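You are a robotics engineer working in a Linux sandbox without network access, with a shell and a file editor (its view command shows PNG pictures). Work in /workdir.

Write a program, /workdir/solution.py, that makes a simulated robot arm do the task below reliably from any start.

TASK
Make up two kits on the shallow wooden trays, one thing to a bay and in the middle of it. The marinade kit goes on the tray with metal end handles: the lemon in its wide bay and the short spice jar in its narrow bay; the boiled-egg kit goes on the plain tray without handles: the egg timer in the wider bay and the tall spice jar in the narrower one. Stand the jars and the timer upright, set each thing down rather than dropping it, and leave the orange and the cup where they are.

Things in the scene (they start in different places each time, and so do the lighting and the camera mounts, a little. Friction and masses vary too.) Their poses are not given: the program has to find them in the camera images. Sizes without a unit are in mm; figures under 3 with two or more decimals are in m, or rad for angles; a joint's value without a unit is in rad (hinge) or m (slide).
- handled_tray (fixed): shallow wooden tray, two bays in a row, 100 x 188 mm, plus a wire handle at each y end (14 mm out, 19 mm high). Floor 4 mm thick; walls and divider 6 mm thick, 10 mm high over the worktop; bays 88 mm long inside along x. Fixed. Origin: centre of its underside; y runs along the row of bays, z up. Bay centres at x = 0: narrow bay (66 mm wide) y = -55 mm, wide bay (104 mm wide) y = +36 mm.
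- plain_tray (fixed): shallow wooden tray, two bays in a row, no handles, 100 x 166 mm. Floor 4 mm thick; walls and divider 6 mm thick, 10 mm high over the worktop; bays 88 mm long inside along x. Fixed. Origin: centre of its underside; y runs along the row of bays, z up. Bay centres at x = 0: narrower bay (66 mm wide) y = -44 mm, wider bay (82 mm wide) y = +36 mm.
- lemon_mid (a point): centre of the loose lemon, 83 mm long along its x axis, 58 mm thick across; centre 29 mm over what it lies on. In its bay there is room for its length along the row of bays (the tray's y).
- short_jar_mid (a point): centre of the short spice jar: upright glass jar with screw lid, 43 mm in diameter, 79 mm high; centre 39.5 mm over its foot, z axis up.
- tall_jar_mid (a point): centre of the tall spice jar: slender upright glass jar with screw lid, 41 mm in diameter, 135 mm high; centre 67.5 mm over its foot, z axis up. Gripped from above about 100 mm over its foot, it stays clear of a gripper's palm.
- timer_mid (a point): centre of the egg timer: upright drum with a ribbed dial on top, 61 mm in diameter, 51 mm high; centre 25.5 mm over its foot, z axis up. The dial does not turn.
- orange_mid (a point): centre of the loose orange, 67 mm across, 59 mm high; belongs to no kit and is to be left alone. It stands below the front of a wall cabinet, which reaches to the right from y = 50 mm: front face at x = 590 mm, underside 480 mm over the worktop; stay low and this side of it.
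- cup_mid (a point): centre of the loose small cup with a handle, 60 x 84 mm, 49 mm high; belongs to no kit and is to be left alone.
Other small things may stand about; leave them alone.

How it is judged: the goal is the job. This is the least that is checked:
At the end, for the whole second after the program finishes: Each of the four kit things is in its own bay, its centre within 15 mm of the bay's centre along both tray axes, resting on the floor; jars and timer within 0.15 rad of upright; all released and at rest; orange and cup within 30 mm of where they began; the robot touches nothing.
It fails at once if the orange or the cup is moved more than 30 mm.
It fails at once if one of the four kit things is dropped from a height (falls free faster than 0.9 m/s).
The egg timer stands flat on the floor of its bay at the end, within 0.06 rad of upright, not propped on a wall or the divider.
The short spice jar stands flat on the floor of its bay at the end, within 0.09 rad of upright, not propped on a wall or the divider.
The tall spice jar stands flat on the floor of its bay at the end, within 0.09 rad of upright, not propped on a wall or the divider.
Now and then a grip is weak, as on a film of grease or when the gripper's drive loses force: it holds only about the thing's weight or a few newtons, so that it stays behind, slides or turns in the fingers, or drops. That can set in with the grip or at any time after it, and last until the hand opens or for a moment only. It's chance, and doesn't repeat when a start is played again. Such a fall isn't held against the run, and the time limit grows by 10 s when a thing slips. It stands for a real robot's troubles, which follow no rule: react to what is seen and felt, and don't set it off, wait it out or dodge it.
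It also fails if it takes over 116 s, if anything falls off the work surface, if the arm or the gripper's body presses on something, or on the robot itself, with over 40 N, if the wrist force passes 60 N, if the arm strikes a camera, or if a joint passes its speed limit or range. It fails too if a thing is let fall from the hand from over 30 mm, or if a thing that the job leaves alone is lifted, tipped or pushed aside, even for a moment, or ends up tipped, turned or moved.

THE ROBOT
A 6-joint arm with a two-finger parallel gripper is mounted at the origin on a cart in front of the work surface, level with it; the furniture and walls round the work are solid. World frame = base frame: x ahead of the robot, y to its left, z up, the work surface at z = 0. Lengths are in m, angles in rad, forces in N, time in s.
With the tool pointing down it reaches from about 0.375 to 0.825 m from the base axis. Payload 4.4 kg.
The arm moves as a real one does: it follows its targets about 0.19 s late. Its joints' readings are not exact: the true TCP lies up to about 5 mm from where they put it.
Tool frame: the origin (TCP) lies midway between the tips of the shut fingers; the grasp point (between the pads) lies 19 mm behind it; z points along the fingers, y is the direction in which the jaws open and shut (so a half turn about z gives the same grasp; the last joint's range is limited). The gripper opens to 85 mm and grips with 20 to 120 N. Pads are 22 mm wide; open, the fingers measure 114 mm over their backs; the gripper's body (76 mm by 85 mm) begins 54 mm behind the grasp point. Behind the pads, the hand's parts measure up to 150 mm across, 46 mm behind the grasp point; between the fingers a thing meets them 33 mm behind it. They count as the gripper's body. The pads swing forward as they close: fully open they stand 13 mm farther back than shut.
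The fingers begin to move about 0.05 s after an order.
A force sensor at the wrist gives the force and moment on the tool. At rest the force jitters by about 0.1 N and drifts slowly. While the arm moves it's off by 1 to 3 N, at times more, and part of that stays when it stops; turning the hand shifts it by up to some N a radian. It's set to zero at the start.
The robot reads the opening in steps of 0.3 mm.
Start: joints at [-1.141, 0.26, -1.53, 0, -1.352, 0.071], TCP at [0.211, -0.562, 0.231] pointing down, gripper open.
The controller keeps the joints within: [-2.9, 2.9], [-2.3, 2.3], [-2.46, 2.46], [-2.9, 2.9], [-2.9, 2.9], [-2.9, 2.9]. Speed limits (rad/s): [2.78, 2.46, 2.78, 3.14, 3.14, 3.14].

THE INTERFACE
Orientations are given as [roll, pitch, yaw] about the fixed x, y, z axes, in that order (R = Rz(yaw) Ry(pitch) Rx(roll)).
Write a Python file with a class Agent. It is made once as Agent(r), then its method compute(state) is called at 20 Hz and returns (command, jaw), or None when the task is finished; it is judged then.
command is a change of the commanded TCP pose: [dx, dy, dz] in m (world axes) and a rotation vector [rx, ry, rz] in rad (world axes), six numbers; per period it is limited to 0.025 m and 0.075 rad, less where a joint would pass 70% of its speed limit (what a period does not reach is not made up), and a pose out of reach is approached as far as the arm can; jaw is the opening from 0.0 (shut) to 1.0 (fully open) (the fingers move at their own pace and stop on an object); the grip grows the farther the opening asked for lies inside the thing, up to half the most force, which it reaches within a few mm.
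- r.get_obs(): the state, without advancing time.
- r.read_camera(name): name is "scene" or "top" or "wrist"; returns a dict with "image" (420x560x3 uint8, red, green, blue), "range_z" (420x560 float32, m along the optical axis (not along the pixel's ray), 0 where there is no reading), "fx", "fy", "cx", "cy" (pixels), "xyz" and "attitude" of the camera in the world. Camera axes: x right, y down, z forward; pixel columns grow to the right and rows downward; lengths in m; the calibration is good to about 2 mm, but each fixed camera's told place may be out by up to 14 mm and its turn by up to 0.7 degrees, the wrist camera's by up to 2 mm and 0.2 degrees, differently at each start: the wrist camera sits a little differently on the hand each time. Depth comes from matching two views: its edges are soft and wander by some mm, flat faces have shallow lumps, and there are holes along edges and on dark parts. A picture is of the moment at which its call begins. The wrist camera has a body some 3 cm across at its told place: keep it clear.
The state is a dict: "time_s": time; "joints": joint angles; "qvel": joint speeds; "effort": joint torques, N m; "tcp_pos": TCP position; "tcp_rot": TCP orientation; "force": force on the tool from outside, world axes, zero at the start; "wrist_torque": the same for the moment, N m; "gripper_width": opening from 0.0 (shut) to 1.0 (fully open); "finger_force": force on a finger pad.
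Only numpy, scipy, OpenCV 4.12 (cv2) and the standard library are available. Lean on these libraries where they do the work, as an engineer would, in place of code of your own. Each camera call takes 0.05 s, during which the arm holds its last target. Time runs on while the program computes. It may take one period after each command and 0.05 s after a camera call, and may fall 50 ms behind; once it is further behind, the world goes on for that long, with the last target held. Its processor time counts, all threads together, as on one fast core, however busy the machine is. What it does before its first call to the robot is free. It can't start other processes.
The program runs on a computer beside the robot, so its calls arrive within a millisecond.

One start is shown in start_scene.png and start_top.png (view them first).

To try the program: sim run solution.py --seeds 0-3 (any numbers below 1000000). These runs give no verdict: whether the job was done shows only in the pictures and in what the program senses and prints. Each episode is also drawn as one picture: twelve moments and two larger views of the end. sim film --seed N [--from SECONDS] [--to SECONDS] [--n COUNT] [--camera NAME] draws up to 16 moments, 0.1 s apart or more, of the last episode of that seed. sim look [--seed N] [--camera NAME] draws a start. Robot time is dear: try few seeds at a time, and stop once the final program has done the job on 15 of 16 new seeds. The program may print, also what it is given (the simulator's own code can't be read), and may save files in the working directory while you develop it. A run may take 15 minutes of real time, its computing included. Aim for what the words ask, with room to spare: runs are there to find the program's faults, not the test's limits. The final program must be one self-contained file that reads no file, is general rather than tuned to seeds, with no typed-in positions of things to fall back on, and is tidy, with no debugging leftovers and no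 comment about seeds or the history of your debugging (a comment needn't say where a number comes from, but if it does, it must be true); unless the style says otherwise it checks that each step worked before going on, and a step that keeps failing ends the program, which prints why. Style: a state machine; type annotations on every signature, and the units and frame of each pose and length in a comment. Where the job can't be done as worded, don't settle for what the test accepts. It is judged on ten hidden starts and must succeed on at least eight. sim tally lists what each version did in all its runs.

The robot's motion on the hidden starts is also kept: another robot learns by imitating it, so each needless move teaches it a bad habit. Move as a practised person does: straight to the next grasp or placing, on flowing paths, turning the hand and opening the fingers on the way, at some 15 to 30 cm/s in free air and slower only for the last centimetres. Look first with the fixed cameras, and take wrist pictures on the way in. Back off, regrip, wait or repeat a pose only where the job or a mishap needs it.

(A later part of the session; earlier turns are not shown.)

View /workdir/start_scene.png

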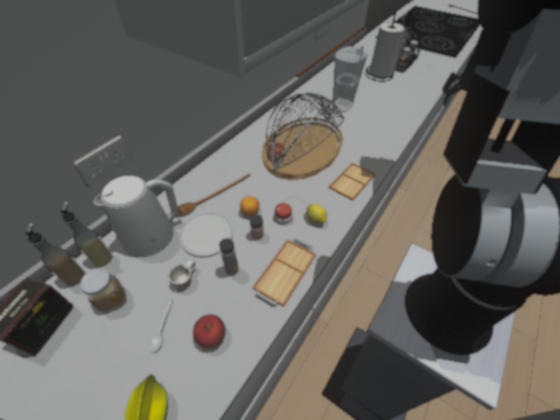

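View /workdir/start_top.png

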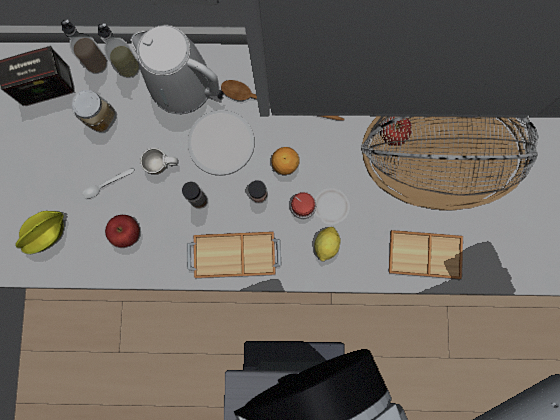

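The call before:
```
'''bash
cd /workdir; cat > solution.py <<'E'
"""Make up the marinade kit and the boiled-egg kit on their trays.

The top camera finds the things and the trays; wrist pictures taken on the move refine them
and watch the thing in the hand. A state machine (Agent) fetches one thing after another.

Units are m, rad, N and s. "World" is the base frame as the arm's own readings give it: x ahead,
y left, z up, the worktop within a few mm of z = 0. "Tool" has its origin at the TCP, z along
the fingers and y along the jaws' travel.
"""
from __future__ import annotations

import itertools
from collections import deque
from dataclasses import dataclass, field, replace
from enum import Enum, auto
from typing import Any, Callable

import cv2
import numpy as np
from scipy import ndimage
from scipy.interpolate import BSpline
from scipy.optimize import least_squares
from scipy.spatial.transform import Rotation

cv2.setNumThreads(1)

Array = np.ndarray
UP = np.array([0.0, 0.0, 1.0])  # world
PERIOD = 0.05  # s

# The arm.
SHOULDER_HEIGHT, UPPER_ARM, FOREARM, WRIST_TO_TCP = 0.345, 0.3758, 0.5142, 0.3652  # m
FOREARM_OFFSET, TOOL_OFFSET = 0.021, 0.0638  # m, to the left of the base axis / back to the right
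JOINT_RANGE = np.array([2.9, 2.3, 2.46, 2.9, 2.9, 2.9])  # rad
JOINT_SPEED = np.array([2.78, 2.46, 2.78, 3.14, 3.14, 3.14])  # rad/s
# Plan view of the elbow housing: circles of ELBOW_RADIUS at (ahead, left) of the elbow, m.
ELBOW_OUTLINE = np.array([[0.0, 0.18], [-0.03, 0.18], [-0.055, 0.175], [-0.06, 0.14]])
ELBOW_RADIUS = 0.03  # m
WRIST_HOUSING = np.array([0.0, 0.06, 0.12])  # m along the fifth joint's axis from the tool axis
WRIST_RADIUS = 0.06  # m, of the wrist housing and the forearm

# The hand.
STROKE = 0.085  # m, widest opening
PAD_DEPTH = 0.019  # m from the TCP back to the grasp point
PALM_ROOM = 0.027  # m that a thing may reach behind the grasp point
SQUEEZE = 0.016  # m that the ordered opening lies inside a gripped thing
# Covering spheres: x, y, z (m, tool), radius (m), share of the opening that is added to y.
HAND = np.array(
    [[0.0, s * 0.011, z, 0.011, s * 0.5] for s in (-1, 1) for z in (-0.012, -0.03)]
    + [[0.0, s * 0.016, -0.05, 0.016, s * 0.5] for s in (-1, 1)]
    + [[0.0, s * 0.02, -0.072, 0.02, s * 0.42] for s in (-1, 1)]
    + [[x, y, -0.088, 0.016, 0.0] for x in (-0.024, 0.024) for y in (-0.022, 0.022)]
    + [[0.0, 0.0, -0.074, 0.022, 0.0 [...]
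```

    for contour in cv2.findContours(wood, cv2.RETR_EXTERNAL, cv2.CHAIN_APPROX_SIMPLE)[0]:
        corners = cv2.boxPoints(cv2.minAreaRect(contour))[:, ::-1] * cell + WORK_AREA[0]
        across, along = sorted(np.diff(corners[:3], axis=0), key=np.linalg.norm)
        width, length = np.linalg.norm(across), np.linalg.norm(along)
        filled = cv2.contourArea(contour) * cell**2 > 0.8 * width * length
        if filled and abs(width - TRAY_WIDTH) < 0.015 and 0.15 < length < 0.21:
            boxes.append((length, corners.mean(0), along / length))
    if len(boxes) != len(trays):
        return False
    for tray, (_, centre, row) in zip(sorted(trays.values(), key=lambda t: t.length), sorted(boxes, key=lambda b: b[0])):
        options = [np.array([*centre, np.arctan2(-sign * row[0], sign * row[1])]) for sign in (1, -1)]
        strips = [(np.abs(tray.local(plane, pose) - [0.0, tray.divider]) < [0.035, 0.003]).all(-1) for pose in options]
        tray.pose = options[int(np.argmin([picture[strip, 1].mean() for strip in strips]))]  # the divider is dark
    return True


def fit_tray(view: View, tray: Tray) -> Array | None:
    """The tray's pose (x, y, yaw; world) from its wall tops in a wrist view, if enough of them show."""
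    reach = 0.01 if tray.refined else 0.04  # m
    points = view.points[(view.height > 0.0075) & (view.height < 0.013) & has_colour(view.colours, "wood")]
    points = points[tray.wall_offsets(tray.local(points)).min(0) < reach]
    if len(points) < 150:
        return None
    points = points[::len(points) // 400 + 1]
    scale = np.array([0.001, 0.001, 0.015])

    def residuals(x: Array) -> Array:
        return np.concatenate([1000 * tray.wall_offsets(tray.local(points, tray.pose + x * scale)).min(0), 0.1 * x])

    x = np.zeros(3)
    for loss in ("soft_l1",) if tray.refined else ("linear", "cauchy"):
        x = least_squares(residuals, x, loss=loss, f_scale=3.0, x_scale=5.0, max_nfev=12, ftol=2e-3).x
    local = tray.local(points, tray.pose + x * scale)
    on_side, on_cross = tray.wall_offsets(local) < 0.0045
    covered = [len(np.unique(np.round(local[on] / 0.02), axis=0)) for on in (on_side & ~on_cross, on_cross & ~on_side)]
    enough = covered[0] >= 8 and covered[1] >= (4 if tray.refined else 8)
    return tray.pose + x * scale if enough and (on_side | on_cross).mean() > 0.8 else None


class Clutter:
    """Distance from everything on the worktop that is to be left alone."""

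    CELL = 0.01  # m
    LOW, HIGH = np.array([0.22, -0.8, 0.0]), np.array([0.9, 0.7, 0.36])  # m, world

    def __init__(self, view: View, kit: list[Solid]) -> None:
        points = view.points[(view.height > 0.024) & (view.points[:, 0] > WORK_AREA[0, 0])]
        points = points[((points > self.LOW) & (points < self.HIGH - self.CELL)).all(1)]
        for solid in kit:
            points = points[solid.distance(points) > 0.018]
        shape = np.round((self.HIGH - self.LOW) / self.CELL).astype(int)
        cells = tuple(np.round((points[:, :2] - self.LOW[:2]) / self.CELL).astype(int).T)
        heights, counts = np.full(shape[:2], -1.0), np.zeros(shape[:2])
        np.maximum.at(heights, cells, points[:, 2])
        np.add.at(counts, cells, 1)
        heights[counts < 3] = -1.0
        free = np.arange(shape[2]) * self.CELL > heights[..., None] + self.CELL / 2
        self.table = ndimage.distance_transform_edt(free) * self.CELL
        self.shift = np.zeros(3)  # m, world: correction of the top camera's told place

    def distance(self, points: Array) -> Array:
        cells = np.moveaxis((points - self.shift - self.LOW) / self.CELL, -1, 0)
        return ndimage.map_coordinates(self.table, cells, order=1, mode="nearest") - 0.002


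# ---------------------------------------------------------------------------------------------
# Planning
# ---------------------------------------------------------------------------------------------

def solve_arm(pose: Pose) -> tuple[Array, Array, Array, Array]:
    """Joints (rad), and wrist point (m), fifth joint's axis and forearm direction (world)."""
    tool_y, tool_z = pose.rot[..., 1], pose.rot[..., 2]
    wrist = pose.pos - WRIST_TO_TCP * tool_z
    hinge = unit(np.cross(UP, wrist))
    for _ in range(3):
        x, y, z = np.moveaxis(wrist + TOOL_OFFSET * hinge, -1, 0)
        out, up = np.sqrt(np.maximum(x**2 + y**2 - FOREARM_OFFSET**2, 1e-6)), z - SHOULDER_HEIGHT
        q1 = np.arctan2(y, x) - np.arctan2(FOREARM_OFFSET, out)
        bend = np.arccos(np.clip((out**2 + up**2 - UPPER_ARM**2 - FOREARM**2) / (2 * UPPER_ARM * FOREARM), -1, 1))
        q2 = np.arctan2(out, up) - np.arctan2(FOREARM * np.sin(bend), UPPER_ARM + FOREARM * np.cos(bend))
        level = np.sin(q2 + bend)
        forearm = np.stack([level * np.cos(q1), level * np.sin(q1), np.cos(q2 + bend)], -1)
        hinge = unit(np.cross(forearm, tool_z))
    left = np.stack([-np.sin(q1), np.cos(q1), np.zeros_like(q1)], -1)
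    q4 = np.arctan2((np.cross(left, hinge) * forearm).sum(-1), (left * hinge).sum(-1))
    q5 = -np.arccos(np.clip((forearm * tool_z).sum(-1), -1, 1))
    q6 = np.arctan2((np.cross(tool_y, hinge) * tool_z).sum(-1), -(hinge * tool_y).sum(-1))
    return np.stack([q1, q2, -bend, q4, q5, q6], -1), wrist, hinge, forearm


@dataclass(frozen=True)
class Space:
    """What the robot must keep clear of, and what it carries."""

    clutter: Clutter
    solids: list[Solid]  # world
    floor: float  # m, world z of the worktop
    load: Solid | None = None  # tool frame

    def gaps(self, pose: Pose, opening: Array | float) -> tuple[Array, Array]:
        """Clearances (m) along the last axis, height over the worktop first, and their margins (m)."""
        centres = HAND[:, :3] + np.multiply.outer(opening, np.outer(HAND[:, 4], [0, 1, 0]))
        points = pose.pos[..., None, :] + centres @ np.swapaxes(pose.rot, -1, -2)
        radii = HAND[:, 3]
        height = (points[..., 2] - radii).min(-1)
        if self.load is not None:
            centres, load_radii = self.load.spheres()
            points = np.concatenate([points, pose.pos[..., None, :] + centres @ np.swapaxes(pose.rot, -1, -2)], -2)
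            radii = np.concatenate([radii, load_radii])
            vertical = pose.rot[..., 2, :]
            foot = pose.pos[..., 2] + vertical @ self.load.centre - half_height(self.load.kind, vertical @ self.load.axis)
            height = np.minimum(height, foot)

        joints, wrist, hinge, forearm = solve_arm(pose)
        housing = wrist[..., None, :] + WRIST_HOUSING[:, None] * hinge[..., None, :]
        along = housing[..., 1:2, :] - np.array([[0.08], [0.16], [0.26]]) * forearm[..., None, :]
        arm = np.concatenate([housing, along], -2)
        outside = (CABINET_CORNER - arm) * [1, -1, 1]
        cabinet = np.linalg.norm(np.maximum(outside, 0), axis=-1) + np.minimum(outside.max(-1), 0) - WRIST_RADIUS
        ahead = UPPER_ARM * np.sin(joints[..., 1:2]) + ELBOW_OUTLINE[:, 0]
        elbow = (ahead + 1j * ELBOW_OUTLINE[:, 1]) * np.exp(1j * joints[..., :1])
        outside = np.stack([elbow.real - WALL_CORNER[0], WALL_CORNER[1] - elbow.imag], -1)
        wall = np.linalg.norm(np.maximum(outside, 0), axis=-1) + np.minimum(outside.max(-1), 0) - ELBOW_RADIUS
        # Joint range left, and distance from the stretched wrist and elbow, at a lever of 0.1 m.
        travel = 0.1 * np.concatenate([JOINT_RANGE - np.abs(joints), np.abs(joints[..., [2, 4]]) - 0.25], -1)
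        height = np.minimum(height, housing[..., 2].min(-1) - WRIST_RADIUS - 0.01)

        points = np.concatenate([points, housing], -2)
        distance = self.clutter.distance(points)
        for solid in self.solids:
            distance = np.minimum(distance, solid.distance(points))
        things = distance - np.concatenate([radii, np.full(len(WRIST_HOUSING), WRIST_RADIUS)])
        room = np.concatenate([cabinet, wall, travel], -1)
        margins = np.concatenate([[CARRY_HEIGHT], np.full(things.shape[-1], THING_MARGIN), np.full(room.shape[-1], ROOM_MARGIN)])
        return np.concatenate([height[..., None] - self.floor, things, room], -1), margins

    def crowding(self, pose: Pose, opening: float) -> Array:
        """Cost (m of detour that it is worth) of how close poses come to things and the room."""
        gaps, margins = self.gaps(pose, opening)
        short = np.maximum(1.0 - gaps[..., 1:] / margins[1:], 0.0).max(-1)
        return 0.4 * short**2 + 5.0 * (short > 1.0) + 5.0 * (gaps[..., 0] < -OVERTRAVEL)


def grasp_options(solid: Solid, floor: float) -> tuple[Pose, Array]:
    """Poses in which the hand can take the thing, and what their tilts cost (m of detour)."""
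    kind = solid.kind
    level = unit(np.cross(solid.axis, UP))
    if not kind.stands:
        jaws, pitches = [level, -level], [0.0, -0.12, 0.12]
    elif angle(solid.axis, UP) < 0.6:
        jaws = spins(np.arange(24) * np.pi / 12, solid.axis) @ swing(UP, solid.axis)[:, 0]
        pitches = [0.0, -0.12, 0.12]
    else:
        jaws, pitches = [level, -level], np.outer([-1, 1], [0.6, 0.8, 1.0, 1.2, 1.4]).ravel()
    y, pitch = np.repeat(jaws, len(pitches), axis=0), np.tile(pitches, len(jaws))
    top = solid.axis if kind.stands else UP
    z = -np.cos(pitch)[:, None] * top + np.sin(pitch)[:, None] * np.cross(y, top)
    if kind.stands:
        below_top = np.minimum((PALM_ROOM - kind.top_radius * np.abs(np.sin(pitch))) / np.cos(pitch), PALM_ROOM)
        pos = solid.centre + np.outer(kind.length / 2 - below_top, top) + PAD_DEPTH * z
    else:
        pos = solid.centre + (kind.radius - PALM_ROOM) * top + PAD_DEPTH * z
    x = np.cross(y, z)
    pos[:, 2] = np.maximum(pos[:, 2], floor + 0.006 + 0.011 * np.abs(x[:, 2]))  # fingertips off the worktop
    cost = 0.5 * np.abs(pitch) if len(pitches) == 3 else 0.3 * np.abs(np.abs(pitch) - 0.8)
    downward = z[:, 2] < -0.5
    return Pose(pos, np.stack([x, y, z], -1))[downward], cost[downward]


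def place_options(load: Solid, rot: Array, seat: Solid) -> Pose:
    """Poses that put the load (tool frame; the hand now turned as rot) on its seat (world)."""
    axis = rot @ load.axis
    if load.kind.stands:
        rots = spins(np.arange(24) * np.pi / 12) @ swing(axis, UP) @ rot
    else:
        yaw = np.arctan2(seat.axis[1], seat.axis[0]) - np.arctan2(axis[1], axis[0])
        rots = spins(yaw + np.array([0.0, np.pi])) @ swing(axis, unit(axis * [1, 1, 0])) @ rot
    return Pose(seat.centre - rots @ load.centre, rots)


def turning(start: Pose, ends: Pose) -> Array:
    """Cost (m of detour) of turning the wrist from one pose to each of the others."""
    change = np.abs(solve_arm(ends)[0] - solve_arm(start)[0])[..., 3:]
    yaw = Rotation.from_matrix(ends.rot @ start.rot.T).magnitude()
    return 0.07 * yaw + 0.02 * change.sum(-1) + 2.0 * (change.max(-1) > 2.7)


def rim_cost(poses: Pose, opening: float, trays: list[Tray]) -> Array:
    """Cost (m of detour) of fingertips that would come down on a tray's wall or handle."""
    tips = np.array([[x, side * (opening / 2 + out), -0.004] for x in (-0.01, 0.01) for side in (-1, 1) for out in (-0.01, 0.0, 0.012)])
    points = poses.pos[:, None] + tips @ np.swapaxes(poses.rot, -1, -2)
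    gap = np.min([tray.rim_distance(points) for tray in trays], axis=(0, 2))
    return 0.3 * np.maximum(1.0 - gap / 0.003, 0.0)


def rank_places(space: Space, load: Solid, hand: Pose, seat: Solid) -> tuple[Pose, Array]:
    """The poses for setting the load (tool frame) down, best first, and their costs."""
    poses = place_options(load, hand.rot, seat)
    cost = turning(hand, poses) + space.crowding(poses, load.kind.opening)
    return poses[np.argsort(cost)], np.sort(cost)


def rank_grasps(space: Space, solid: Solid, hand: Pose, seat: Solid, trays: list[Tray], count: int) -> list[tuple[float, Pose]]:
    """Up to count grasps, best first, with what taking and placing the thing by each costs."""
    poses, cost = grasp_options(solid, space.floor)
    opening = solid.kind.opening
    cost = cost + turning(hand, poses) + space.crowding(poses, opening) + rim_cost(poses, opening, trays)
    ranked = [(cost[i] + rank_places(space, solid.to_tool(poses[i]), poses[i], seat)[1][0], poses[i])
              for i in np.argsort(cost)[:count]]
    return sorted(ranked, key=lambda entry: entry[0])


def detour(start: Array, end: Array, solids: list[Solid]) -> float:
    """Length (m) of a move between two points (m, world), with what climbing over things adds."""
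    line = (end - start)[:2]
    length = float(np.linalg.norm(line))
    for solid in solids:
        offset = (solid.centre - start)[:2]
        aside = np.linalg.norm(offset - np.clip(offset @ line / max(line @ line, 1e-9), 0, 1) * line)
        length += 4 * solid.centre[2] * float(np.clip((0.11 - aside) / 0.07, 0, 1))
    return length


@dataclass(frozen=True)
class Leg:
    """A straight piece at one end of a move."""

    direction: Array  # unit, world, pointing away from the end
    length: float  # m
    speed: float  # m/s at most along it
    end_speed: float = 0.0  # m/s at the very end
    creep: float = 0.0  # m next to the end that are made at the end speed


class Move:
    """A timed path of the TCP, with the opening of the hand along it."""

    def __init__(self, poses: Pose, openings: Array, leave: Leg, arrive: Leg) -> None:
        self.pos, self.rots, self.openings = poses.pos, Rotation.from_matrix(poses.rot), openings
        steps = np.diff(self.pos, axis=0)
        lengths = np.maximum(np.linalg.norm(steps, axis=1), 1e-6)
        self.arc = np.concatenate([[0.0], np.cumsum(lengths)])  # m along the path
        bends = np.linalg.norm(np.diff(unit(steps), axis=0), axis=1) / lengths[1:]
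        speed = np.minimum(FREE_SPEED, np.sqrt(ACCELERATION / np.pad(bends + 1e-6, 1, mode="edge")))
        turns = np.maximum((self.rots[1:] * self.rots[:-1].inv()).magnitude() / TURN_SPEED,
                           (np.abs(np.diff(solve_arm(poses)[0], axis=0)) / (0.5 * JOINT_SPEED)).max(1))
        speed[1:] = np.minimum(speed[1:], lengths / np.maximum(turns, 1e-6))
        for leg, distance in ((leave, self.arc), (arrive, self.arc[-1] - self.arc)):
            speed[distance < leg.length] = np.minimum(speed[distance < leg.length], leg.speed)
            speed[distance <= leg.creep] = leg.end_speed
        for i, length in enumerate(lengths):
            speed[i + 1] = min(speed[i + 1], np.sqrt(speed[i] ** 2 + 2 * ACCELERATION * length))
        for i, length in reversed(list(enumerate(lengths))):
            speed[i] = min(speed[i], np.sqrt(speed[i + 1] ** 2 + 2 * ACCELERATION * length))
        self.times = np.concatenate([[0.0], np.cumsum(2 * lengths / np.maximum(speed[1:] + speed[:-1], 1e-4))])
        self.speeds = speed  # m/s
        self.clock = 0.0  # s since its start

    @property
    def overdue(self) -> float:
        """Time (s) since its end was ordered; negative before."""
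        return self.clock - self.times[-1]

    @property
    def covered(self) -> float:
        """Path length (m) ordered so far."""
        return float(np.interp(self.clock, self.times, self.arc))

    @property
    def remaining(self) -> float:
        """Path length (m) still to be ordered."""
        return self.arc[-1] - self.covered

    def now(self) -> tuple[Pose, float, Array]:
        """The pose, opening (m) and velocity (m/s, world) that are due."""
        place = np.interp(self.clock, self.times, np.arange(len(self.times)))
        i = min(int(place), len(self.times) - 2)
        step, turn = self.pos[i + 1] - self.pos[i], (self.rots[i + 1] * self.rots[i].inv()).as_rotvec()
        rot = Rotation.from_rotvec((place - i) * turn) * self.rots[i]
        speed = np.interp(self.clock, self.times, self.speeds, right=0.0)
        return Pose(self.pos[i] + (place - i) * step, rot.as_matrix()), self.openings[i + 1], speed * unit(step)

    def bend(self, shift: Array, turn: Array) -> None:
        """Ease a small shift (m) and turn (rad) of the goal, both in the world, into what is left."""
        share = ease((self.times - self.clock - PERIOD) / np.clip(-0.6 * self.overdue, 0.1, 0.6))[:, None]
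        self.pos = self.pos + share * shift
        self.rots = Rotation.from_rotvec(share * turn) * self.rots


def straight_move(start: Pose, goal: Pose, opening: float, arrive: Leg) -> Move:
    share = np.linspace(0.0, 1.0, 40)[:, None]
    rots = Rotation.from_rotvec(share * start.turn_to(goal)).as_matrix() @ start.rot
    return Move(Pose(start.pos + share * (goal.pos - start.pos), rots), np.full(40, opening), Leg(UP, 0.0, 0.0), arrive)


def spline_basis(samples: int) -> Array:
    knots = np.concatenate([[0.0] * 3, np.linspace(0, 1, 6), [1.0] * 3])
    return BSpline.design_matrix(np.linspace(0, 1, samples), knots, 3).toarray()


def plan_move(space: Space, start: Pose, goal: Pose, leave: Leg, arrive: Leg,
              openings: tuple[float, float]) -> tuple[Move, float]:
    """A short, smooth move between the two legs that keeps its clearances.

    Also returns the depth (m) by which it would still run into something, if it does.
    """
    first, last = start.pos + leave.length * leave.direction, goal.pos + arrive.length * arrive.direction
    span = float(np.linalg.norm(last - first))
    turn = start.turn_to(goal)
    end_gaps = [np.maximum(space.gaps(pose, opening)[0], -0.005) for pose, opening in zip((start, goal), openings)]

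    def controls(x: Array) -> Array:  # x: the two tangent lengths, then four free points; m, world
        ends = np.ones((len(x), 1, 1))
        return np.concatenate([ends * first, first + x[:, :1, None] * leave.direction, x[:, 2:].reshape(-1, 4, 3),
                               last + x[:, 1:2, None] * arrive.direction, ends * last], axis=1)

    def schedule(samples: int) -> tuple[Array, Array]:
        share = np.linspace(0, 1, samples)
        rots = Rotation.from_rotvec(ease((share - 0.03) / 0.85)[:, None] * turn).as_matrix() @ start.rot
        return rots, np.interp(share, [0.35, 0.5], openings)

    basis, (rots, widths) = spline_basis(28), schedule(28)

    def shortfall(pos: Array) -> tuple[Array, Array]:
        """What each clearance lacks of its margin, which tapers to what the ends allow, and of zero."""
        gaps, wanted = space.gaps(Pose(pos, rots), widths)
        for end, end_gap in zip((start, goal), end_gaps):
            away = pos - end.pos
            growth = np.repeat(0.15 * np.linalg.norm(away, axis=-1, keepdims=True), gaps.shape[-1], axis=-1)
            growth[..., 0] = 2.0 * np.linalg.norm(away[..., :2], axis=-1)
            wanted = np.minimum(wanted, end_gap + growth)
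        return np.maximum(wanted - gaps, 0.0), np.minimum(wanted, 0.0) - gaps

    def residuals(x: Array) -> Array:
        pos = basis @ controls(x)
        return np.concatenate([np.diff(pos, axis=1).reshape(len(x), -1),
                               4.0 * np.diff(pos, 2, axis=1).reshape(len(x), -1),
                               5.0 * np.linalg.norm(shortfall(pos)[0], axis=-1)], axis=1)

    def jacobian(x: Array) -> Array:
        values = residuals(np.vstack([x, x + 0.0005 * np.eye(len(x))]))
        return (values[1:] - values[0]).T / 0.0005

    shortest = np.array([max(0.006, 0.25 * leave.end_speed**2 / ACCELERATION), 0.008])  # m, tangents
    line = first + np.outer([0.12, 0.37, 0.63, 0.88], last - first)
    arcs = []
    for height, aside in itertools.product(np.arange(0.0, 0.26, 0.03), (-0.06, -0.03, 0.0, 0.03, 0.06)):
        points = line + np.outer([0.5, 1, 1, 0.5], [aside, 0.0, 0.0])
        points[:, 2] = np.maximum(points[:, 2] + 0.01, height)
        tangents = np.maximum(0.5 * (points[[0, 3], 2] - [first[2], last[2]]), shortest + 0.04 * span)
        arcs.append(np.concatenate([tangents, points.ravel()]))
    arcs = np.array(arcs)
    x = least_squares(lambda x: residuals(x[None])[0], arcs[np.argmin((residuals(arcs) ** 2).sum(1))], jacobian,
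                      bounds=(np.concatenate([shortest, np.full(12, -np.inf)]), np.inf),
                      x_scale=0.05, max_nfev=12, ftol=5e-3).x
    points = controls(x[None])[0]
    depth = float(shortfall(basis @ points)[1].max())

    before, after = (int(np.ceil(leg.length / 0.002)) for leg in (leave, arrive))
    pos = np.vstack([np.linspace(start.pos, first, before + 1)[:-1], spline_basis(120) @ points,
                     np.linspace(last, goal.pos, after + 1)[1:]])
    index = np.clip(np.arange(len(pos)) - before, 0, 119)
    rots, widths = schedule(120)
    poses = Pose(pos, rots[index])
    if np.abs(np.diff(solve_arm(poses)[0], axis=0)).max() > 0.5:  # a joint would have to wrap round
        depth = 1.0
    return Move(poses, widths[index], leave, arrive), depth


# ---------------------------------------------------------------------------------------------
# The robot
# ---------------------------------------------------------------------------------------------

class Arm:
    """Keeps the readings and the ordered pose, and turns a Move into commands."""

    def __init__(self, state: dict[str, Any]) -> None:
        self.forces: deque[Array] = deque(maxlen=8)  # N, world
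        self.read(state)
        self.ordered = self.pose
        self.jaw = STROKE  # m, ordered opening
        self.move: Move | None = None
        self.last_command = self.time  # s

    def read(self, state: dict[str, Any]) -> None:
        self.time = float(state["time_s"])
        self.pose = Pose(np.array(state["tcp_pos"]), Rotation.from_euler("xyz", state["tcp_rot"]).as_matrix())
        self.opening = STROKE * float(state["gripper_width"])  # m
        self.grip_force = float(state["finger_force"])
        self.still = bool(np.abs(state["qvel"]).max() < 0.03)
        self.forces.append(np.array(state["force"]))

    @property
    def jolt(self) -> Array:
        """Recent change of the force on the tool (N, world), which leaves out the sensor's drift."""
        return self.forces[-1] - np.median(list(self.forces)[:4], axis=0)

    @property
    def empty(self) -> bool:
        """The fingers have closed to their order without meeting anything."""
        return self.opening < self.jaw + 0.002 and self.grip_force < 3.0

    def departure(self, leg: Leg) -> Leg:
        """How the next move begins: by the given leg from rest, else by going on as the arm goes."""
        velocity = self.move.now()[2] if self.move else np.zeros(3)
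        speed = float(np.linalg.norm(velocity))
        return Leg(unit(velocity), 0.0, speed, speed) if speed > 0.01 else leg

    def stop(self, at: Pose | None = None) -> None:
        """End the move where it is ordered, or go back to the given pose."""
        self.move = straight_move(at, at, self.jaw, Leg(UP, 0.0, 0.0)) if at else None
        if self.move:
            self.move.clock = self.move.times[-1]

    def command(self, time: float) -> Array:
        """The change of the ordered pose for this period; time (s) includes any camera calls."""
        elapsed, self.last_command = time - self.last_command, time
        if self.move is None:
            return np.zeros(6)
        self.move.clock += PERIOD if self.move.clock == 0.0 else min(elapsed, 2 * PERIOD)
        due, self.jaw, _ = self.move.now()
        shift, turn = due.pos - self.ordered.pos, self.ordered.turn_to(due)
        joints = np.abs(solve_arm(due)[0] - solve_arm(self.ordered)[0]) / (0.62 * JOINT_SPEED * PERIOD)
        share = 1.0 / max(1.0, np.linalg.norm(shift) / 0.024, np.linalg.norm(turn) / 0.072, joints.max())
        shift, turn = share * shift, share * turn
        self.ordered = Pose(self.ordered.pos + shift, Rotation.from_rotvec(turn).as_matrix() @ self.ordered.rot)
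        return np.concatenate([shift, turn])


class Phase(Enum):
    SURVEY = auto()  # find everything with the top camera
    CHOOSE = auto()  # decide what to do next
    REACH = auto()  # move to a grasp
    GRIP = auto()  # close the fingers
    CARRY = auto()  # lift, move to the bay and feel for its floor
    PUT_BACK = auto()  # lower a badly held thing where it is
    RELEASE = auto()  # open the fingers and see where the thing stands
    SEARCH = auto()  # find a thing that slipped or is not where it was
    WITHDRAW = auto()  # move clear and check the kits
    DONE = auto()


class Agent:
    def __init__(self, r: Any) -> None:
        self.robot = r
        self.arm = Arm(r.get_obs())
        self.trays = {"handled": Tray(0.188, -0.019, True), "plain": Tray(0.166, -0.008, False)}
        self.things: list[Thing] = []
        self.clutter: Clutter | None = None
        self.floor = 0.0  # m, world z of the worktop as last seen from the wrist
        self.target: Thing | None = None
        self.load: Solid | None = None  # tool frame: the target as it is, or will be, held
        self.goal = self.arm.pose  # the grasp or the placing that is being moved to
        self.grasp = self.arm.pose  # where the target was last gripped
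        self.last_look = -np.inf  # s
        self.tries = 0  # within the present phase
        self.phase, self.entered = Phase.SURVEY, self.arm.time
        self.steps: dict[Phase, Callable[[], Phase]] = {
            Phase.SURVEY: self.survey, Phase.CHOOSE: self.choose, Phase.REACH: self.reach,
            Phase.GRIP: self.grip, Phase.CARRY: self.carry, Phase.PUT_BACK: self.put_back,
            Phase.RELEASE: self.release, Phase.SEARCH: self.search, Phase.WITHDRAW: self.withdraw,
        }

    def compute(self, state: dict[str, Any]) -> tuple[Array, float] | None:
        self.arm.read(state)
        try:
            self.enter(self.steps[self.phase]())
            if self.phase is Phase.CHOOSE:
                self.enter(self.choose())
        except Failure as failure:
            print(f"Giving up at {self.arm.time:.1f} s: {failure}.")
            return None
        if self.phase is Phase.DONE:
            print(f"Both kits are made up after {self.arm.time:.1f} s.")
            return None
        command = self.arm.command(self.robot.get_obs()["time_s"])
        return command, float(np.clip(self.arm.jaw / STROKE, 0.0, 1.0))

    def enter(self, phase: Phase) -> None:
        if phase is not self.phase:
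            self.phase, self.entered, self.tries = phase, self.arm.time, 0

    @property
    def waited(self) -> float:
        """Time (s) spent in the present phase."""
        return self.arm.time - self.entered

    def report(self, mishap: str) -> None:
        print(f"{self.arm.time:.1f} s: {mishap}.")

    # ----- looking -----

    def picture(self, camera: str) -> View:
        self.arm.read(self.robot.get_obs())
        shift = None if camera == "wrist" else self.clutter.shift if camera == "top" and self.clutter else np.zeros(3)
        view = View(self.robot.read_camera(camera), self.arm.pose, self.arm.opening, self.floor, shift)
        self.floor, self.last_look = view.floor, self.arm.time
        return view

    def look_due(self) -> bool:
        return self.arm.time - self.last_look > LOOK_INTERVAL - 0.01

    def register(self, error: Array) -> None:
        """Apply an error of the top camera (m, world) to all that only it has seen."""
        error = error * [1, 1, 0]
        self.clutter.shift = self.clutter.shift + error
        for tray in self.trays.values():
            if not tray.refined:
                tray.pose = tray.pose + error
        for thing in self.things:
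            if not thing.refined and thing.attempts == 0:
                thing.solid = replace(thing.solid, centre=thing.solid.centre + error)

    def watch_trays(self, view: View, trays: list[Tray]) -> None:
        for tray in trays:
            pose = fit_tray(view, tray)
            if pose is None:
                continue
            if tray.refined:
                pose = (tray.pose + pose) / 2
            else:
                self.register(pose - tray.pose)
            tray.pose, tray.base, tray.refined = pose, view.floor, True

    def watch_thing(self, view: View, thing: Thing) -> None:
        """Measure a loose thing again if it is in the picture; mark it lost if it is plainly gone."""
        if sum(view.evidence(thing.solid)) < 0.3:
            return
        untouched = thing.attempts == 0
        points = view.around(thing.solid, 0.012 if thing.refined else 0.03)
        solid = fit_free(thing.solid, points, 0.3 if untouched else 0.07) if len(points) > 30 else thing.solid
        confirmed, refuted = view.evidence(solid)
        if confirmed > 0.3 and refuted < 0.2 * confirmed:
            if untouched and not thing.refined:
                self.register(solid.centre - thing.solid.centre)
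            thing.solid, thing.refined = solid, True
            thing.placed = thing.placed and self.tray(thing).holds(solid)
        elif refuted > 0.5 and any(tray.refined for tray in self.trays.values()):
            thing.lost, thing.placed = True, False

    def watch_load(self, view: View) -> Solid | None:
        """The pose (tool frame) of the thing in the hand, or None if it cannot be made out."""
        hand = self.arm.pose
        expected = self.load.to_world(hand)
        for drop in (0.0, 0.015, 0.03):  # m
            start = replace(expected, centre=expected.centre - drop * UP)
            points = view.around(start, 0.015)
            if len(points) > 60:
                solid = fit(start, points, hand.rot.T[[0, 2]], hand.rot.T[[1]])
                confirmed, refuted = view.evidence(solid)
                if confirmed > 0.2 and refuted < 0.15 * confirmed:
                    return solid.to_tool(hand)
        return None

    def locate(self, view: View, thing: Thing) -> Solid | None:
        """Look for a lost thing among what neither the clutter nor the other things explain."""
        usable = view.height > 0.02
        points = view.points[usable]
        unexplained = self.clutter.distance(points) > 0.008
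        for solid in self.space(thing).solids:
            unexplained &= solid.distance(points) > view.tolerance
        usable[usable] = unexplained
        return find(view, thing.solid.kind, clusters(view, usable), 0.07 if view.close else 0.25)

    # ----- planning -----

    def tray(self, thing: Thing) -> Tray:
        return self.trays[thing.solid.kind.tray]

    def seat(self, thing: Thing) -> Solid:
        return self.tray(thing).seat(thing.solid.kind)

    def space(self, without: Thing | None = None, load: Solid | None = None) -> Space:
        solids = [thing.solid for thing in self.things if thing is not without and not thing.lost]
        return Space(self.clutter, solids, self.floor, load)

    def best_next(self, waiting: list[Thing]) -> Thing:
        """The first thing of the order that needs least travel, climbing and squeezing in."""
        hand, trays = self.arm.ordered, list(self.trays.values())
        fetches: dict[tuple[int, frozenset[int]], float] = {}

        def others(i: int, done: frozenset[int]) -> list[Solid]:
            fixed = [thing.solid for thing in self.things if thing.placed]
            return fixed + [self.seat(t) if j in done else t.solid for j, t in enumerate(waiting) if j != i]

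        def cost(order: tuple[int, ...]) -> float:
            total, at = 0.0, hand.pos
            for step, i in enumerate(order):
                done, solid, seat = frozenset(order[:step]), waiting[i].solid, self.seat(waiting[i])
                solids = others(i, done)
                if (i, done) not in fetches:
                    taken = any(other.distance(seat.spheres()[0]).min() < solid.kind.radius + 0.003 for other in solids)
                    best = rank_grasps(Space(self.clutter, solids, self.floor), solid, hand, seat, trays, 1)
                    fetches[i, done] = (best[0][0] if best else 20.0) + 20.0 * taken + detour(solid.centre, seat.centre, solids)
                total += fetches[i, done] + (detour(at, solid.centre, solids) + np.linalg.norm((at - solid.centre)[:2])) / 2
                at = seat.centre
            return total

        return waiting[min(itertools.permutations(range(len(waiting))), key=cost)[0]]

    def start_best(self, space: Space, goals: list[tuple[Pose, Leg]], leave: Leg, opening: float, what: str) -> int:
        """Start a move to the first of the goals that can be reached; return its number."""
        plans = []
        for goal, arrive in goals:
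            plans.append(plan_move(space, self.arm.ordered, goal, leave, arrive, (self.arm.jaw, opening)))
            if plans[-1][1] <= 0.0:
                break
        best = min(range(len(plans)), key=lambda i: plans[i][1], default=None)
        if best is None or plans[best][1] > 0.006:
            raise Failure(f"there is no clear way to {what}")
        self.arm.move = plans[best][0]
        return best

    def start_reach(self) -> None:
        hand, solid = self.arm.ordered, self.target.solid
        opening = solid.kind.opening
        lying = solid.kind.stands and angle(solid.axis, UP) > 0.6
        ranked = rank_grasps(self.space(self.target), solid, hand, self.seat(self.target),
                             list(self.trays.values()), 20 if lying else 4)
        goals = [(pose, Leg(unit(UP - pose.rot[:, 2]), 0.012, 0.08)) for cost, pose in ranked[:4] if cost < 10.0]
        offset = (goals[0][0].pos - hand.pos) @ hand.rot if goals else np.ones(3)
        if (np.abs(offset) < [0.02, 0.007, 0.07]).all() and np.linalg.norm(hand.turn_to(goals[0][0])) < 0.3:
            self.goal = goals[0][0]  # the fingers are round it already, or just above it
            self.arm.move = straight_move(hand, self.goal, opening, goals[0][1])
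        else:
            over_worktop = hand.pos[2] < 0.2
            away = unit(UP - hand.rot[:, 2]) if over_worktop else unit(solid.centre * [1, 1, 0] - hand.pos * [1, 1, 0])
            leave = self.arm.departure(Leg(away, 0.008, 0.15))
            self.goal = goals[self.start_best(self.space(), goals, leave, opening, f"the {solid.kind.name}")][0]
        self.load = solid.to_tool(self.goal)

    def start_carry(self, lift: float) -> None:
        """Move to the bay, from rest with a straight lift (m) first."""
        poses, costs = rank_places(self.space(self.target), self.load, self.arm.ordered, self.seat(self.target))
        arrive = Leg(UP, 0.014 + OVERTRAVEL, 0.07, TOUCH_SPEED, 0.004 + OVERTRAVEL)
        goals = [(Pose(pos - OVERTRAVEL * UP, rot), arrive) for pos, rot, cost in zip(poses.pos[:5], poses.rot, costs) if cost < 5.0]
        leave = self.arm.departure(Leg(UP, lift, 0.08))
        self.goal = poses[self.start_best(self.space(self.target, self.load), goals, leave, self.arm.jaw,
                                          f"the bay of the {self.load.kind.name}")]

    def start_rise(self, over: Array, height: float, lift: float) -> None:
        """Move the hand, pointing down, to about height (m) over a point (m, world), straight up for lift (m) first."""
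        hand, space = self.arm.ordered, self.space()
        offsets = np.array([[x, y, z] for x in np.arange(-0.2, 0.13, 0.02) for y in (-0.05, 0.0, 0.05) for z in (0.0, 0.03)])
        rots = np.repeat([swing(hand.rot[:, 2], -UP) @ hand.rot], len(offsets), axis=0)
        poses = Pose(np.array([*over[:2], self.floor + height]) + offsets, rots)
        poses = poses[np.argsort(np.linalg.norm(offsets, axis=1) + space.crowding(poses, self.arm.jaw))]
        away = unit(UP - hand.rot[:, 2])
        goals = [(poses[i], Leg(unit(hand.pos + lift * away - poses.pos[i]), 0.0, 0.0)) for i in range(3)]
        self.start_best(space, goals, Leg(away, lift, 0.15), self.arm.jaw, "move the hand clear")

    def aim(self, goal: Pose) -> bool:
        """Ease the present move over to a slightly changed goal; False if the change is too large."""
        shift, turn = goal.pos - self.goal.pos, self.goal.turn_to(goal)
        if np.linalg.norm(shift) > 0.01 or np.linalg.norm(turn) > 0.3:
            return False
        self.arm.move.bend(shift, turn)
        self.goal = goal
        return True

    # ----- the phases -----

    def survey(self) -> Phase:
        view = self.picture("top")
        groups = clusters(view, np.ones(len(view.points), bool))
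        solids = [find(view, kind, groups, 0.5) for kind in KINDS]
        missing = [kind.name for kind, solid in zip(KINDS, solids) if solid is None]
        missing += [] if find_trays(view, self.trays) else ["trays"]
        if missing:
            self.tries += 1
            if self.tries >= MAX_ATTEMPTS:
                raise Failure(f"the top camera does not show the {', '.join(missing)}")
            return Phase.SURVEY
        self.things = [Thing(solid) for solid in solids]
        self.clutter = Clutter(view, solids)
        return Phase.CHOOSE

    def choose(self) -> Phase:
        lost = [thing for thing in self.things if thing.lost]
        waiting = [thing for thing in self.things if not thing.placed]
        if lost:
            self.target = lost[0]
            self.arm.stop()
            return Phase.SEARCH
        if not waiting:
            top = self.target.solid.centre[2] + self.target.solid.kind.rest_height
            self.start_rise(self.arm.ordered.pos, top + 0.035, 0.02)
            return Phase.WITHDRAW
        self.target = self.best_next(waiting) if len(waiting) > 1 else waiting[0]
        if self.target.attempts >= MAX_ATTEMPTS:
            raise Failure(f"the {self.target.solid.kind.name} is not in its bay after {MAX_ATTEMPTS} attempts")
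        self.start_reach()
        return Phase.REACH

    def reach(self) -> Phase:
        arm, thing = self.arm, self.target
        if np.linalg.norm(arm.jolt) > BUMP_FORCE:
            arm.stop(arm.pose)
            if np.linalg.norm(arm.pose.pos - self.goal.pos) < 0.01:
                return self.begin_grip()
            self.report(f"the hand met something on its way to the {thing.solid.kind.name}")
            thing.attempts += 1
            thing.lost = True
            return Phase.CHOOSE
        if arm.move.overdue > 0.0 and np.linalg.norm(arm.pose.pos - self.goal.pos) < 0.004:
            return self.begin_grip()
        if arm.move.overdue > 0.6:
            self.report(f"the hand stopped short of the {thing.solid.kind.name}")
            arm.ordered = arm.pose
            arm.stop()
            thing.attempts += 1
            return Phase.CHOOSE
        if self.look_due() and arm.move.remaining > 0.015:
            view = self.picture("wrist")
            self.watch_trays(view, [tray for tray in self.trays.values() if not tray.refined])
            for other in self.things:
                if other is thing or (other.placed and sum(view.evidence(other.solid)) > 0.7):
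                    self.watch_thing(view, other)
            if any(other.lost for other in self.things):
                self.report("a thing is not where it was")
                return Phase.CHOOSE
            axis = self.goal.rot @ self.load.axis
            rot = swing(axis, thing.solid.axis * np.sign(axis @ thing.solid.axis)) @ self.goal.rot
            if not self.aim(Pose(thing.solid.centre - rot @ self.load.centre, rot)):
                self.start_reach()
        return Phase.REACH

    def begin_grip(self) -> Phase:
        self.target.attempts += 1
        self.arm.stop()
        self.arm.jaw = 2 * self.target.solid.kind.radius - SQUEEZE
        return Phase.GRIP

    def grip(self) -> Phase:
        arm, thing = self.arm, self.target
        if arm.grip_force > FIRM_GRIP and arm.opening < 2 * thing.solid.kind.radius + 0.012:
            self.grasp = arm.pose
            load = thing.solid.to_tool(arm.pose)  # the pads centre it and square it up
            self.load = Solid(load.kind, load.centre * [1, 0, 1], unit(load.axis * [1, 0, 1]))
            self.start_carry(0.026)
            return Phase.CARRY
        if self.waited > 0.8:
            self.report(f"no firm grip on the {thing.solid.kind.name}")
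            return self.begin_release()
        return Phase.GRIP

    def carry(self) -> Phase:
        arm, thing = self.arm, self.target
        name = thing.solid.kind.name
        if arm.empty:
            self.report(f"the {name} slipped out of the fingers")
            thing.solid, thing.lost = self.load.to_world(arm.pose), True
            arm.jaw = thing.solid.kind.opening
            return Phase.CHOOSE
        above = np.linalg.norm(arm.pose.pos - self.goal.pos)
        if (above < OVERTRAVEL + 0.002 and arm.jolt[2] > TOUCH_FORCE) or arm.move.overdue > 0.2:
            return self.begin_release()
        if arm.move.covered > 0.02 and np.linalg.norm(arm.jolt) > BUMP_FORCE:
            self.report(f"the {name} met something")
            return self.begin_put_back()
        if self.look_due() and self.waited > 0.4 and arm.move.remaining > 0.022:
            view = self.picture("wrist")
            self.watch_trays(view, [self.tray(thing)])
            seen = self.watch_load(view)
            if seen and (np.linalg.norm(seen.centre - self.load.centre) > 0.005
                         or angle(seen.axis, self.load.axis) > (0.1 if seen.kind.stands else 0.3)):
                self.report(f"the {name} has moved in the fingers")
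                self.load = seen
                if np.linalg.norm((arm.ordered.pos - self.grasp.pos)[:2]) < 0.015:
                    return self.begin_put_back()
                self.start_carry(0.004)
                return Phase.CARRY
            poses = place_options(self.load, self.goal.rot, self.seat(thing))
            if not self.aim(poses[np.argmax(np.einsum("nij,ij->n", poses.rot, self.goal.rot))]):
                self.start_carry(0.004)
        return Phase.CARRY

    def begin_put_back(self) -> Phase:
        hand, solid = self.arm.pose, self.load.to_world(self.arm.pose)
        foot = solid.centre[2] - half_height(solid.kind, solid.axis[2]) - self.floor
        drop = min(max(foot, 0.0) + OVERTRAVEL, hand.pos[2] - self.floor - 0.004)
        arrive = Leg(UP, drop, 0.06, TOUCH_SPEED, 0.004 + OVERTRAVEL)
        self.arm.move = straight_move(self.arm.ordered, Pose(hand.pos - drop * UP, hand.rot), self.arm.jaw, arrive)
        return Phase.PUT_BACK

    def put_back(self) -> Phase:
        arm = self.arm
        if arm.empty or arm.move.overdue > 0.2 or (self.waited > 0.3 and arm.jolt[2] > 2 * TOUCH_FORCE):
            return self.begin_release()
        return Phase.PUT_BACK

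    def begin_release(self) -> Phase:
        arm, thing = self.arm, self.target
        thing.solid = self.load.to_world(arm.pose)
        arm.jaw = thing.solid.kind.opening
        arm.stop(Pose(np.array([*arm.ordered.pos[:2], arm.pose.pos[2]]), arm.ordered.rot))
        return Phase.RELEASE

    def release(self) -> Phase:
        arm, thing = self.arm, self.target
        if arm.opening < arm.jaw - 0.006:
            if self.waited > 2.0:
                raise Failure("the fingers do not open")
            return Phase.RELEASE
        view = self.picture("wrist")
        thing.refined = False
        self.watch_thing(view, thing)
        thing.lost = not thing.refined
        thing.placed = thing.refined and self.tray(thing).holds(thing.solid)
        arm.stop()
        return Phase.CHOOSE

    def search(self) -> Phase:
        """Look from where the hand is, then from above, then with the fixed cameras from aside."""
        arm, thing = self.arm, self.target
        if self.waited < 0.3 or not self.look_due() or (arm.move and arm.move.overdue < 0.2):
            return Phase.SEARCH
        for camera in ("wrist",) if self.tries == 0 else ("wrist", "top", "scene"):
            solid = self.locate(self.picture(camera), thing)
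            if solid is None:
                continue
            at_rest = np.linalg.norm(solid.centre - thing.solid.centre) < (0.003 if camera == "wrist" else 0.006)
            thing.solid, thing.refined = solid, camera == "wrist"
            if not at_rest and self.waited < 12.0:
                return Phase.SEARCH
            thing.lost = False
            thing.placed = thing.refined and self.tray(thing).holds(solid)
            arm.stop()
            return Phase.CHOOSE
        self.tries += 1
        if self.tries > 3:
            raise Failure(f"the {thing.solid.kind.name} is nowhere to be seen")
        spot = thing.solid.centre
        aside = (0.0, 0.25, -0.2)[self.tries - 1] * (-1.0 if spot[1] > -0.1 else 1.0)  # m along y
        self.start_rise(spot + [0.0, aside, 0.0], 0.18, 0.04 if self.tries == 1 else 0.002)
        return Phase.SEARCH

    def withdraw(self) -> Phase:
        if self.arm.move.overdue < 0.2:
            return Phase.WITHDRAW
        wrist, top = self.picture("wrist"), self.picture("top")
        for thing in self.things:
            self.watch_thing(wrist, thing)
            if top.evidence(thing.solid)[1] > 0.6:
                thing.lost, thing.placed = True, False
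        if all(thing.placed for thing in self.things):
            return Phase.DONE
        self.report("the last look shows a thing out of place")
        self.arm.stop()
        return Phase.CHOOSE
E
cat > off.py <<'E'
from lib import *
import solution as S, time, sys
class R:
    def __init__(s,d): s.d=d
    def get_obs(s): return s.d['state']
    def read_camera(s,n): return s.d[n]
for i in range(12):
    d=load(i);a=S.Agent(R(d));t=time.process_time();p=a.survey();t1=time.process_time();p=a.choose();t2=time.process_time()
    print(i,'%.3f %.3f'%(t1-t,t2-t1),a.target.solid.kind.name,'T %.2f'%a.arm.move.times[-1],Rot.from_matrix(a.goal.rot).as_euler('xyz').round(2),[t.pose for t in a.trays.values()])
    v=a.picture('top')
    print('    ',[(t.solid.centre.round(3),np.round(v.evidence(t.solid),2)) for t in a.things],a.things[0].solid.axis)
E
OMP_NUM_THREADS=1 python3 off.py | sed 's/array//g'
```

```text
0 0.171 0.164 short jar T 2.80 [ 3.14  0.   -1.05] [([ 0.414 , -0.2774,  0.1343]), ([ 0.4166,  0.1641, -0.0263])]
     [(([ 0.534, -0.02 ,  0.03 ]), ([0.97, 0.  ])), (([ 0.416, -0.049,  0.037]), ([0.64, 0.14])), (([0.54 , 0.098, 0.023]), ([0.91, 0.  ])), (([0.542, 0.223, 0.066]), ([0.77, 0.1 ]))] [ 0.9213 -0.3888  0.    ]
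1 0.173 0.165 tall jar T 3.08 [ 3.14 -0.12 -1.05] [([ 0.4335,  0.1372, -0.1578]), ([ 0.4427, -0.2641,  0.0588])]
     [(([ 0.453, -0.06 ,  0.029]), ([0.96, 0.  ])), (([0.559, 0.093, 0.039]), ([0.81, 0.04])), (([0.553, 0.223, 0.023]), ([0.81, 0.01])), (([ 0.529, -0.011,  0.065]), ([0.58, 0.19]))] [0.9464 0.323  0.    ]
2 0.170 0.160 tall jar T 2.74 [ 3.14  0.   -1.05] [([ 0.4226,  0.1368, -0.1244]), ([ 0.4319, -0.2731, -0.1335])]
     [(([ 0.54 , -0.027,  0.029]), ([0.97, 0.  ])), (([0.554, 0.229, 0.038]), ([0.87, 0.07])), (([0.556, 0.091, 0.023]), ([0.87, 0.  ])), (([ 0.439, -0.07 ,  0.064]), ([0.59, 0.14]))] [ 0.9875 -0.1578  0.    ]
3 0.148 0.158 lemon T 2.73 [ 3.14  0.   -0.21] [([ 0.415 , -0.2825,  0.0286]), ([ 0.4194,  0.1376, -0.1022])]
     [(([ 0.426, -0.069,  0.028]), ([0.98, 0.  ])), (([0.556, 0.101, 0.038]), ([0.81, 0.07])), (([ 0.537, -0.015,  0.021]), ([0.85, 0.  ])), (([0.567, 0.214, 0.067]), ([0.77, 0.16]))] [ 0.9774 -0.2113  0.    ]
4 0.180 0.167 tall jar T 2.79 [ 3.14  0.   -1.05] [([ 0.4057, -0.284 , -0.0745]), ([ 0.4252,  0.1541, -0.1471])]
     [(([0.548, 0.229, 0.03 ]), ([0.96, 0.01])), (([0.546, 0.104, 0.038]), ([0.83, 0.03])), (([ 0.542, -0.013,  0.024]), ([0.81, 0.  ])), (([ 0.446, -0.057,  0.067]), ([0.63, 0.15]))] [ 0.995  -0.1001  0.    ]
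5 0.168 0.166 egg timer T 2.81 [ 3.14  0.   -1.05] [([ 0.4237,  0.1484, -0.1371]), ([ 0.4209, -0.283 , -0.1107])]
     [(([0.56 , 0.224, 0.03 ]), ([0.97, 0.01])), (([0.556, 0.092, 0.038]), ([0.8 , 0.03])), (([ 0.426, -0.051,  0.023]), ([0.8, 0. ])), (([ 0.536, -0.005,  0.065]), ([0.74, 0.01]))] [0.9993 0.0382 0.    ]
6 0.175 0.181 short jar T 3.12 [ 3.14  0.   -0.26] [([ 0.4133,  0.1447, -0.0333]), ([ 0.4361, -0.2698, -0.0435])]
     [(([ 0.414, -0.072,  0.028]), ([0.97, 0.  ])), (([ 0.539, -0.01 ,  0.038]), ([0.74, 0.1 ])), (([0.531, 0.115, 0.024]), ([0.87, 0.  ])), (([0.534, 0.216, 0.068]), ([0.83, 0.03]))] [ 0.9008 -0.4343  0.    ]
7 0.138 0.148 short jar T 2.73 [ 3.14  0.   -1.05] [([ 0.4103, -0.2665, -0.0749]), ([0.412 , 0.1552, 0.1038])]
     [(([0.545, 0.099, 0.029]), ([0.96, 0.01])), (([ 0.423, -0.075,  0.039]), ([0.61, 0.07])), (([ 0.521, -0.02 ,  0.022]), ([0.86, 0.  ])), (([0.532, 0.222, 0.066]), ([0.72, 0.1 ]))] [ 0.9958 -0.0918  0.    ]
8 0.153 0.149 lemon T 2.79 [ 3.14  0.   -0.55] [([ 0.4419, -0.256 ,  0.0798]), ([0.4373, 0.1464, 0.1194])]
     [(([ 0.439, -0.058,  0.03 ]), ([0.96, 0.01])), (([0.573, 0.237, 0.038]), ([0.91, 0.  ])), (([0.565, 0.104, 0.023]), ([0.8 , 0.02])), (([ 0.553, -0.002,  0.067]), ([0.72, 0.03]))] [ 0.8531 -0.5217  0.    ]
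Traceback (most recent call last):
  File "/workdir/off.py", line 8, in <module>
    d=load(i);a=S.Agent(R(d));t=time.process_time();p=a.survey();t1=time.process_time();p=a.choose();t2=time.process_time()
                                                                                          ~~~~~~~~^^
  File "/workdir/solution.py", line 1157, in choose
    top = self.target.solid.centre[2] + self.target.solid.kind.rest_height
          ^^^^^^^^^^^^^^^^^
AttributeError: 'NoneType' object has no attribute 'solid'
```

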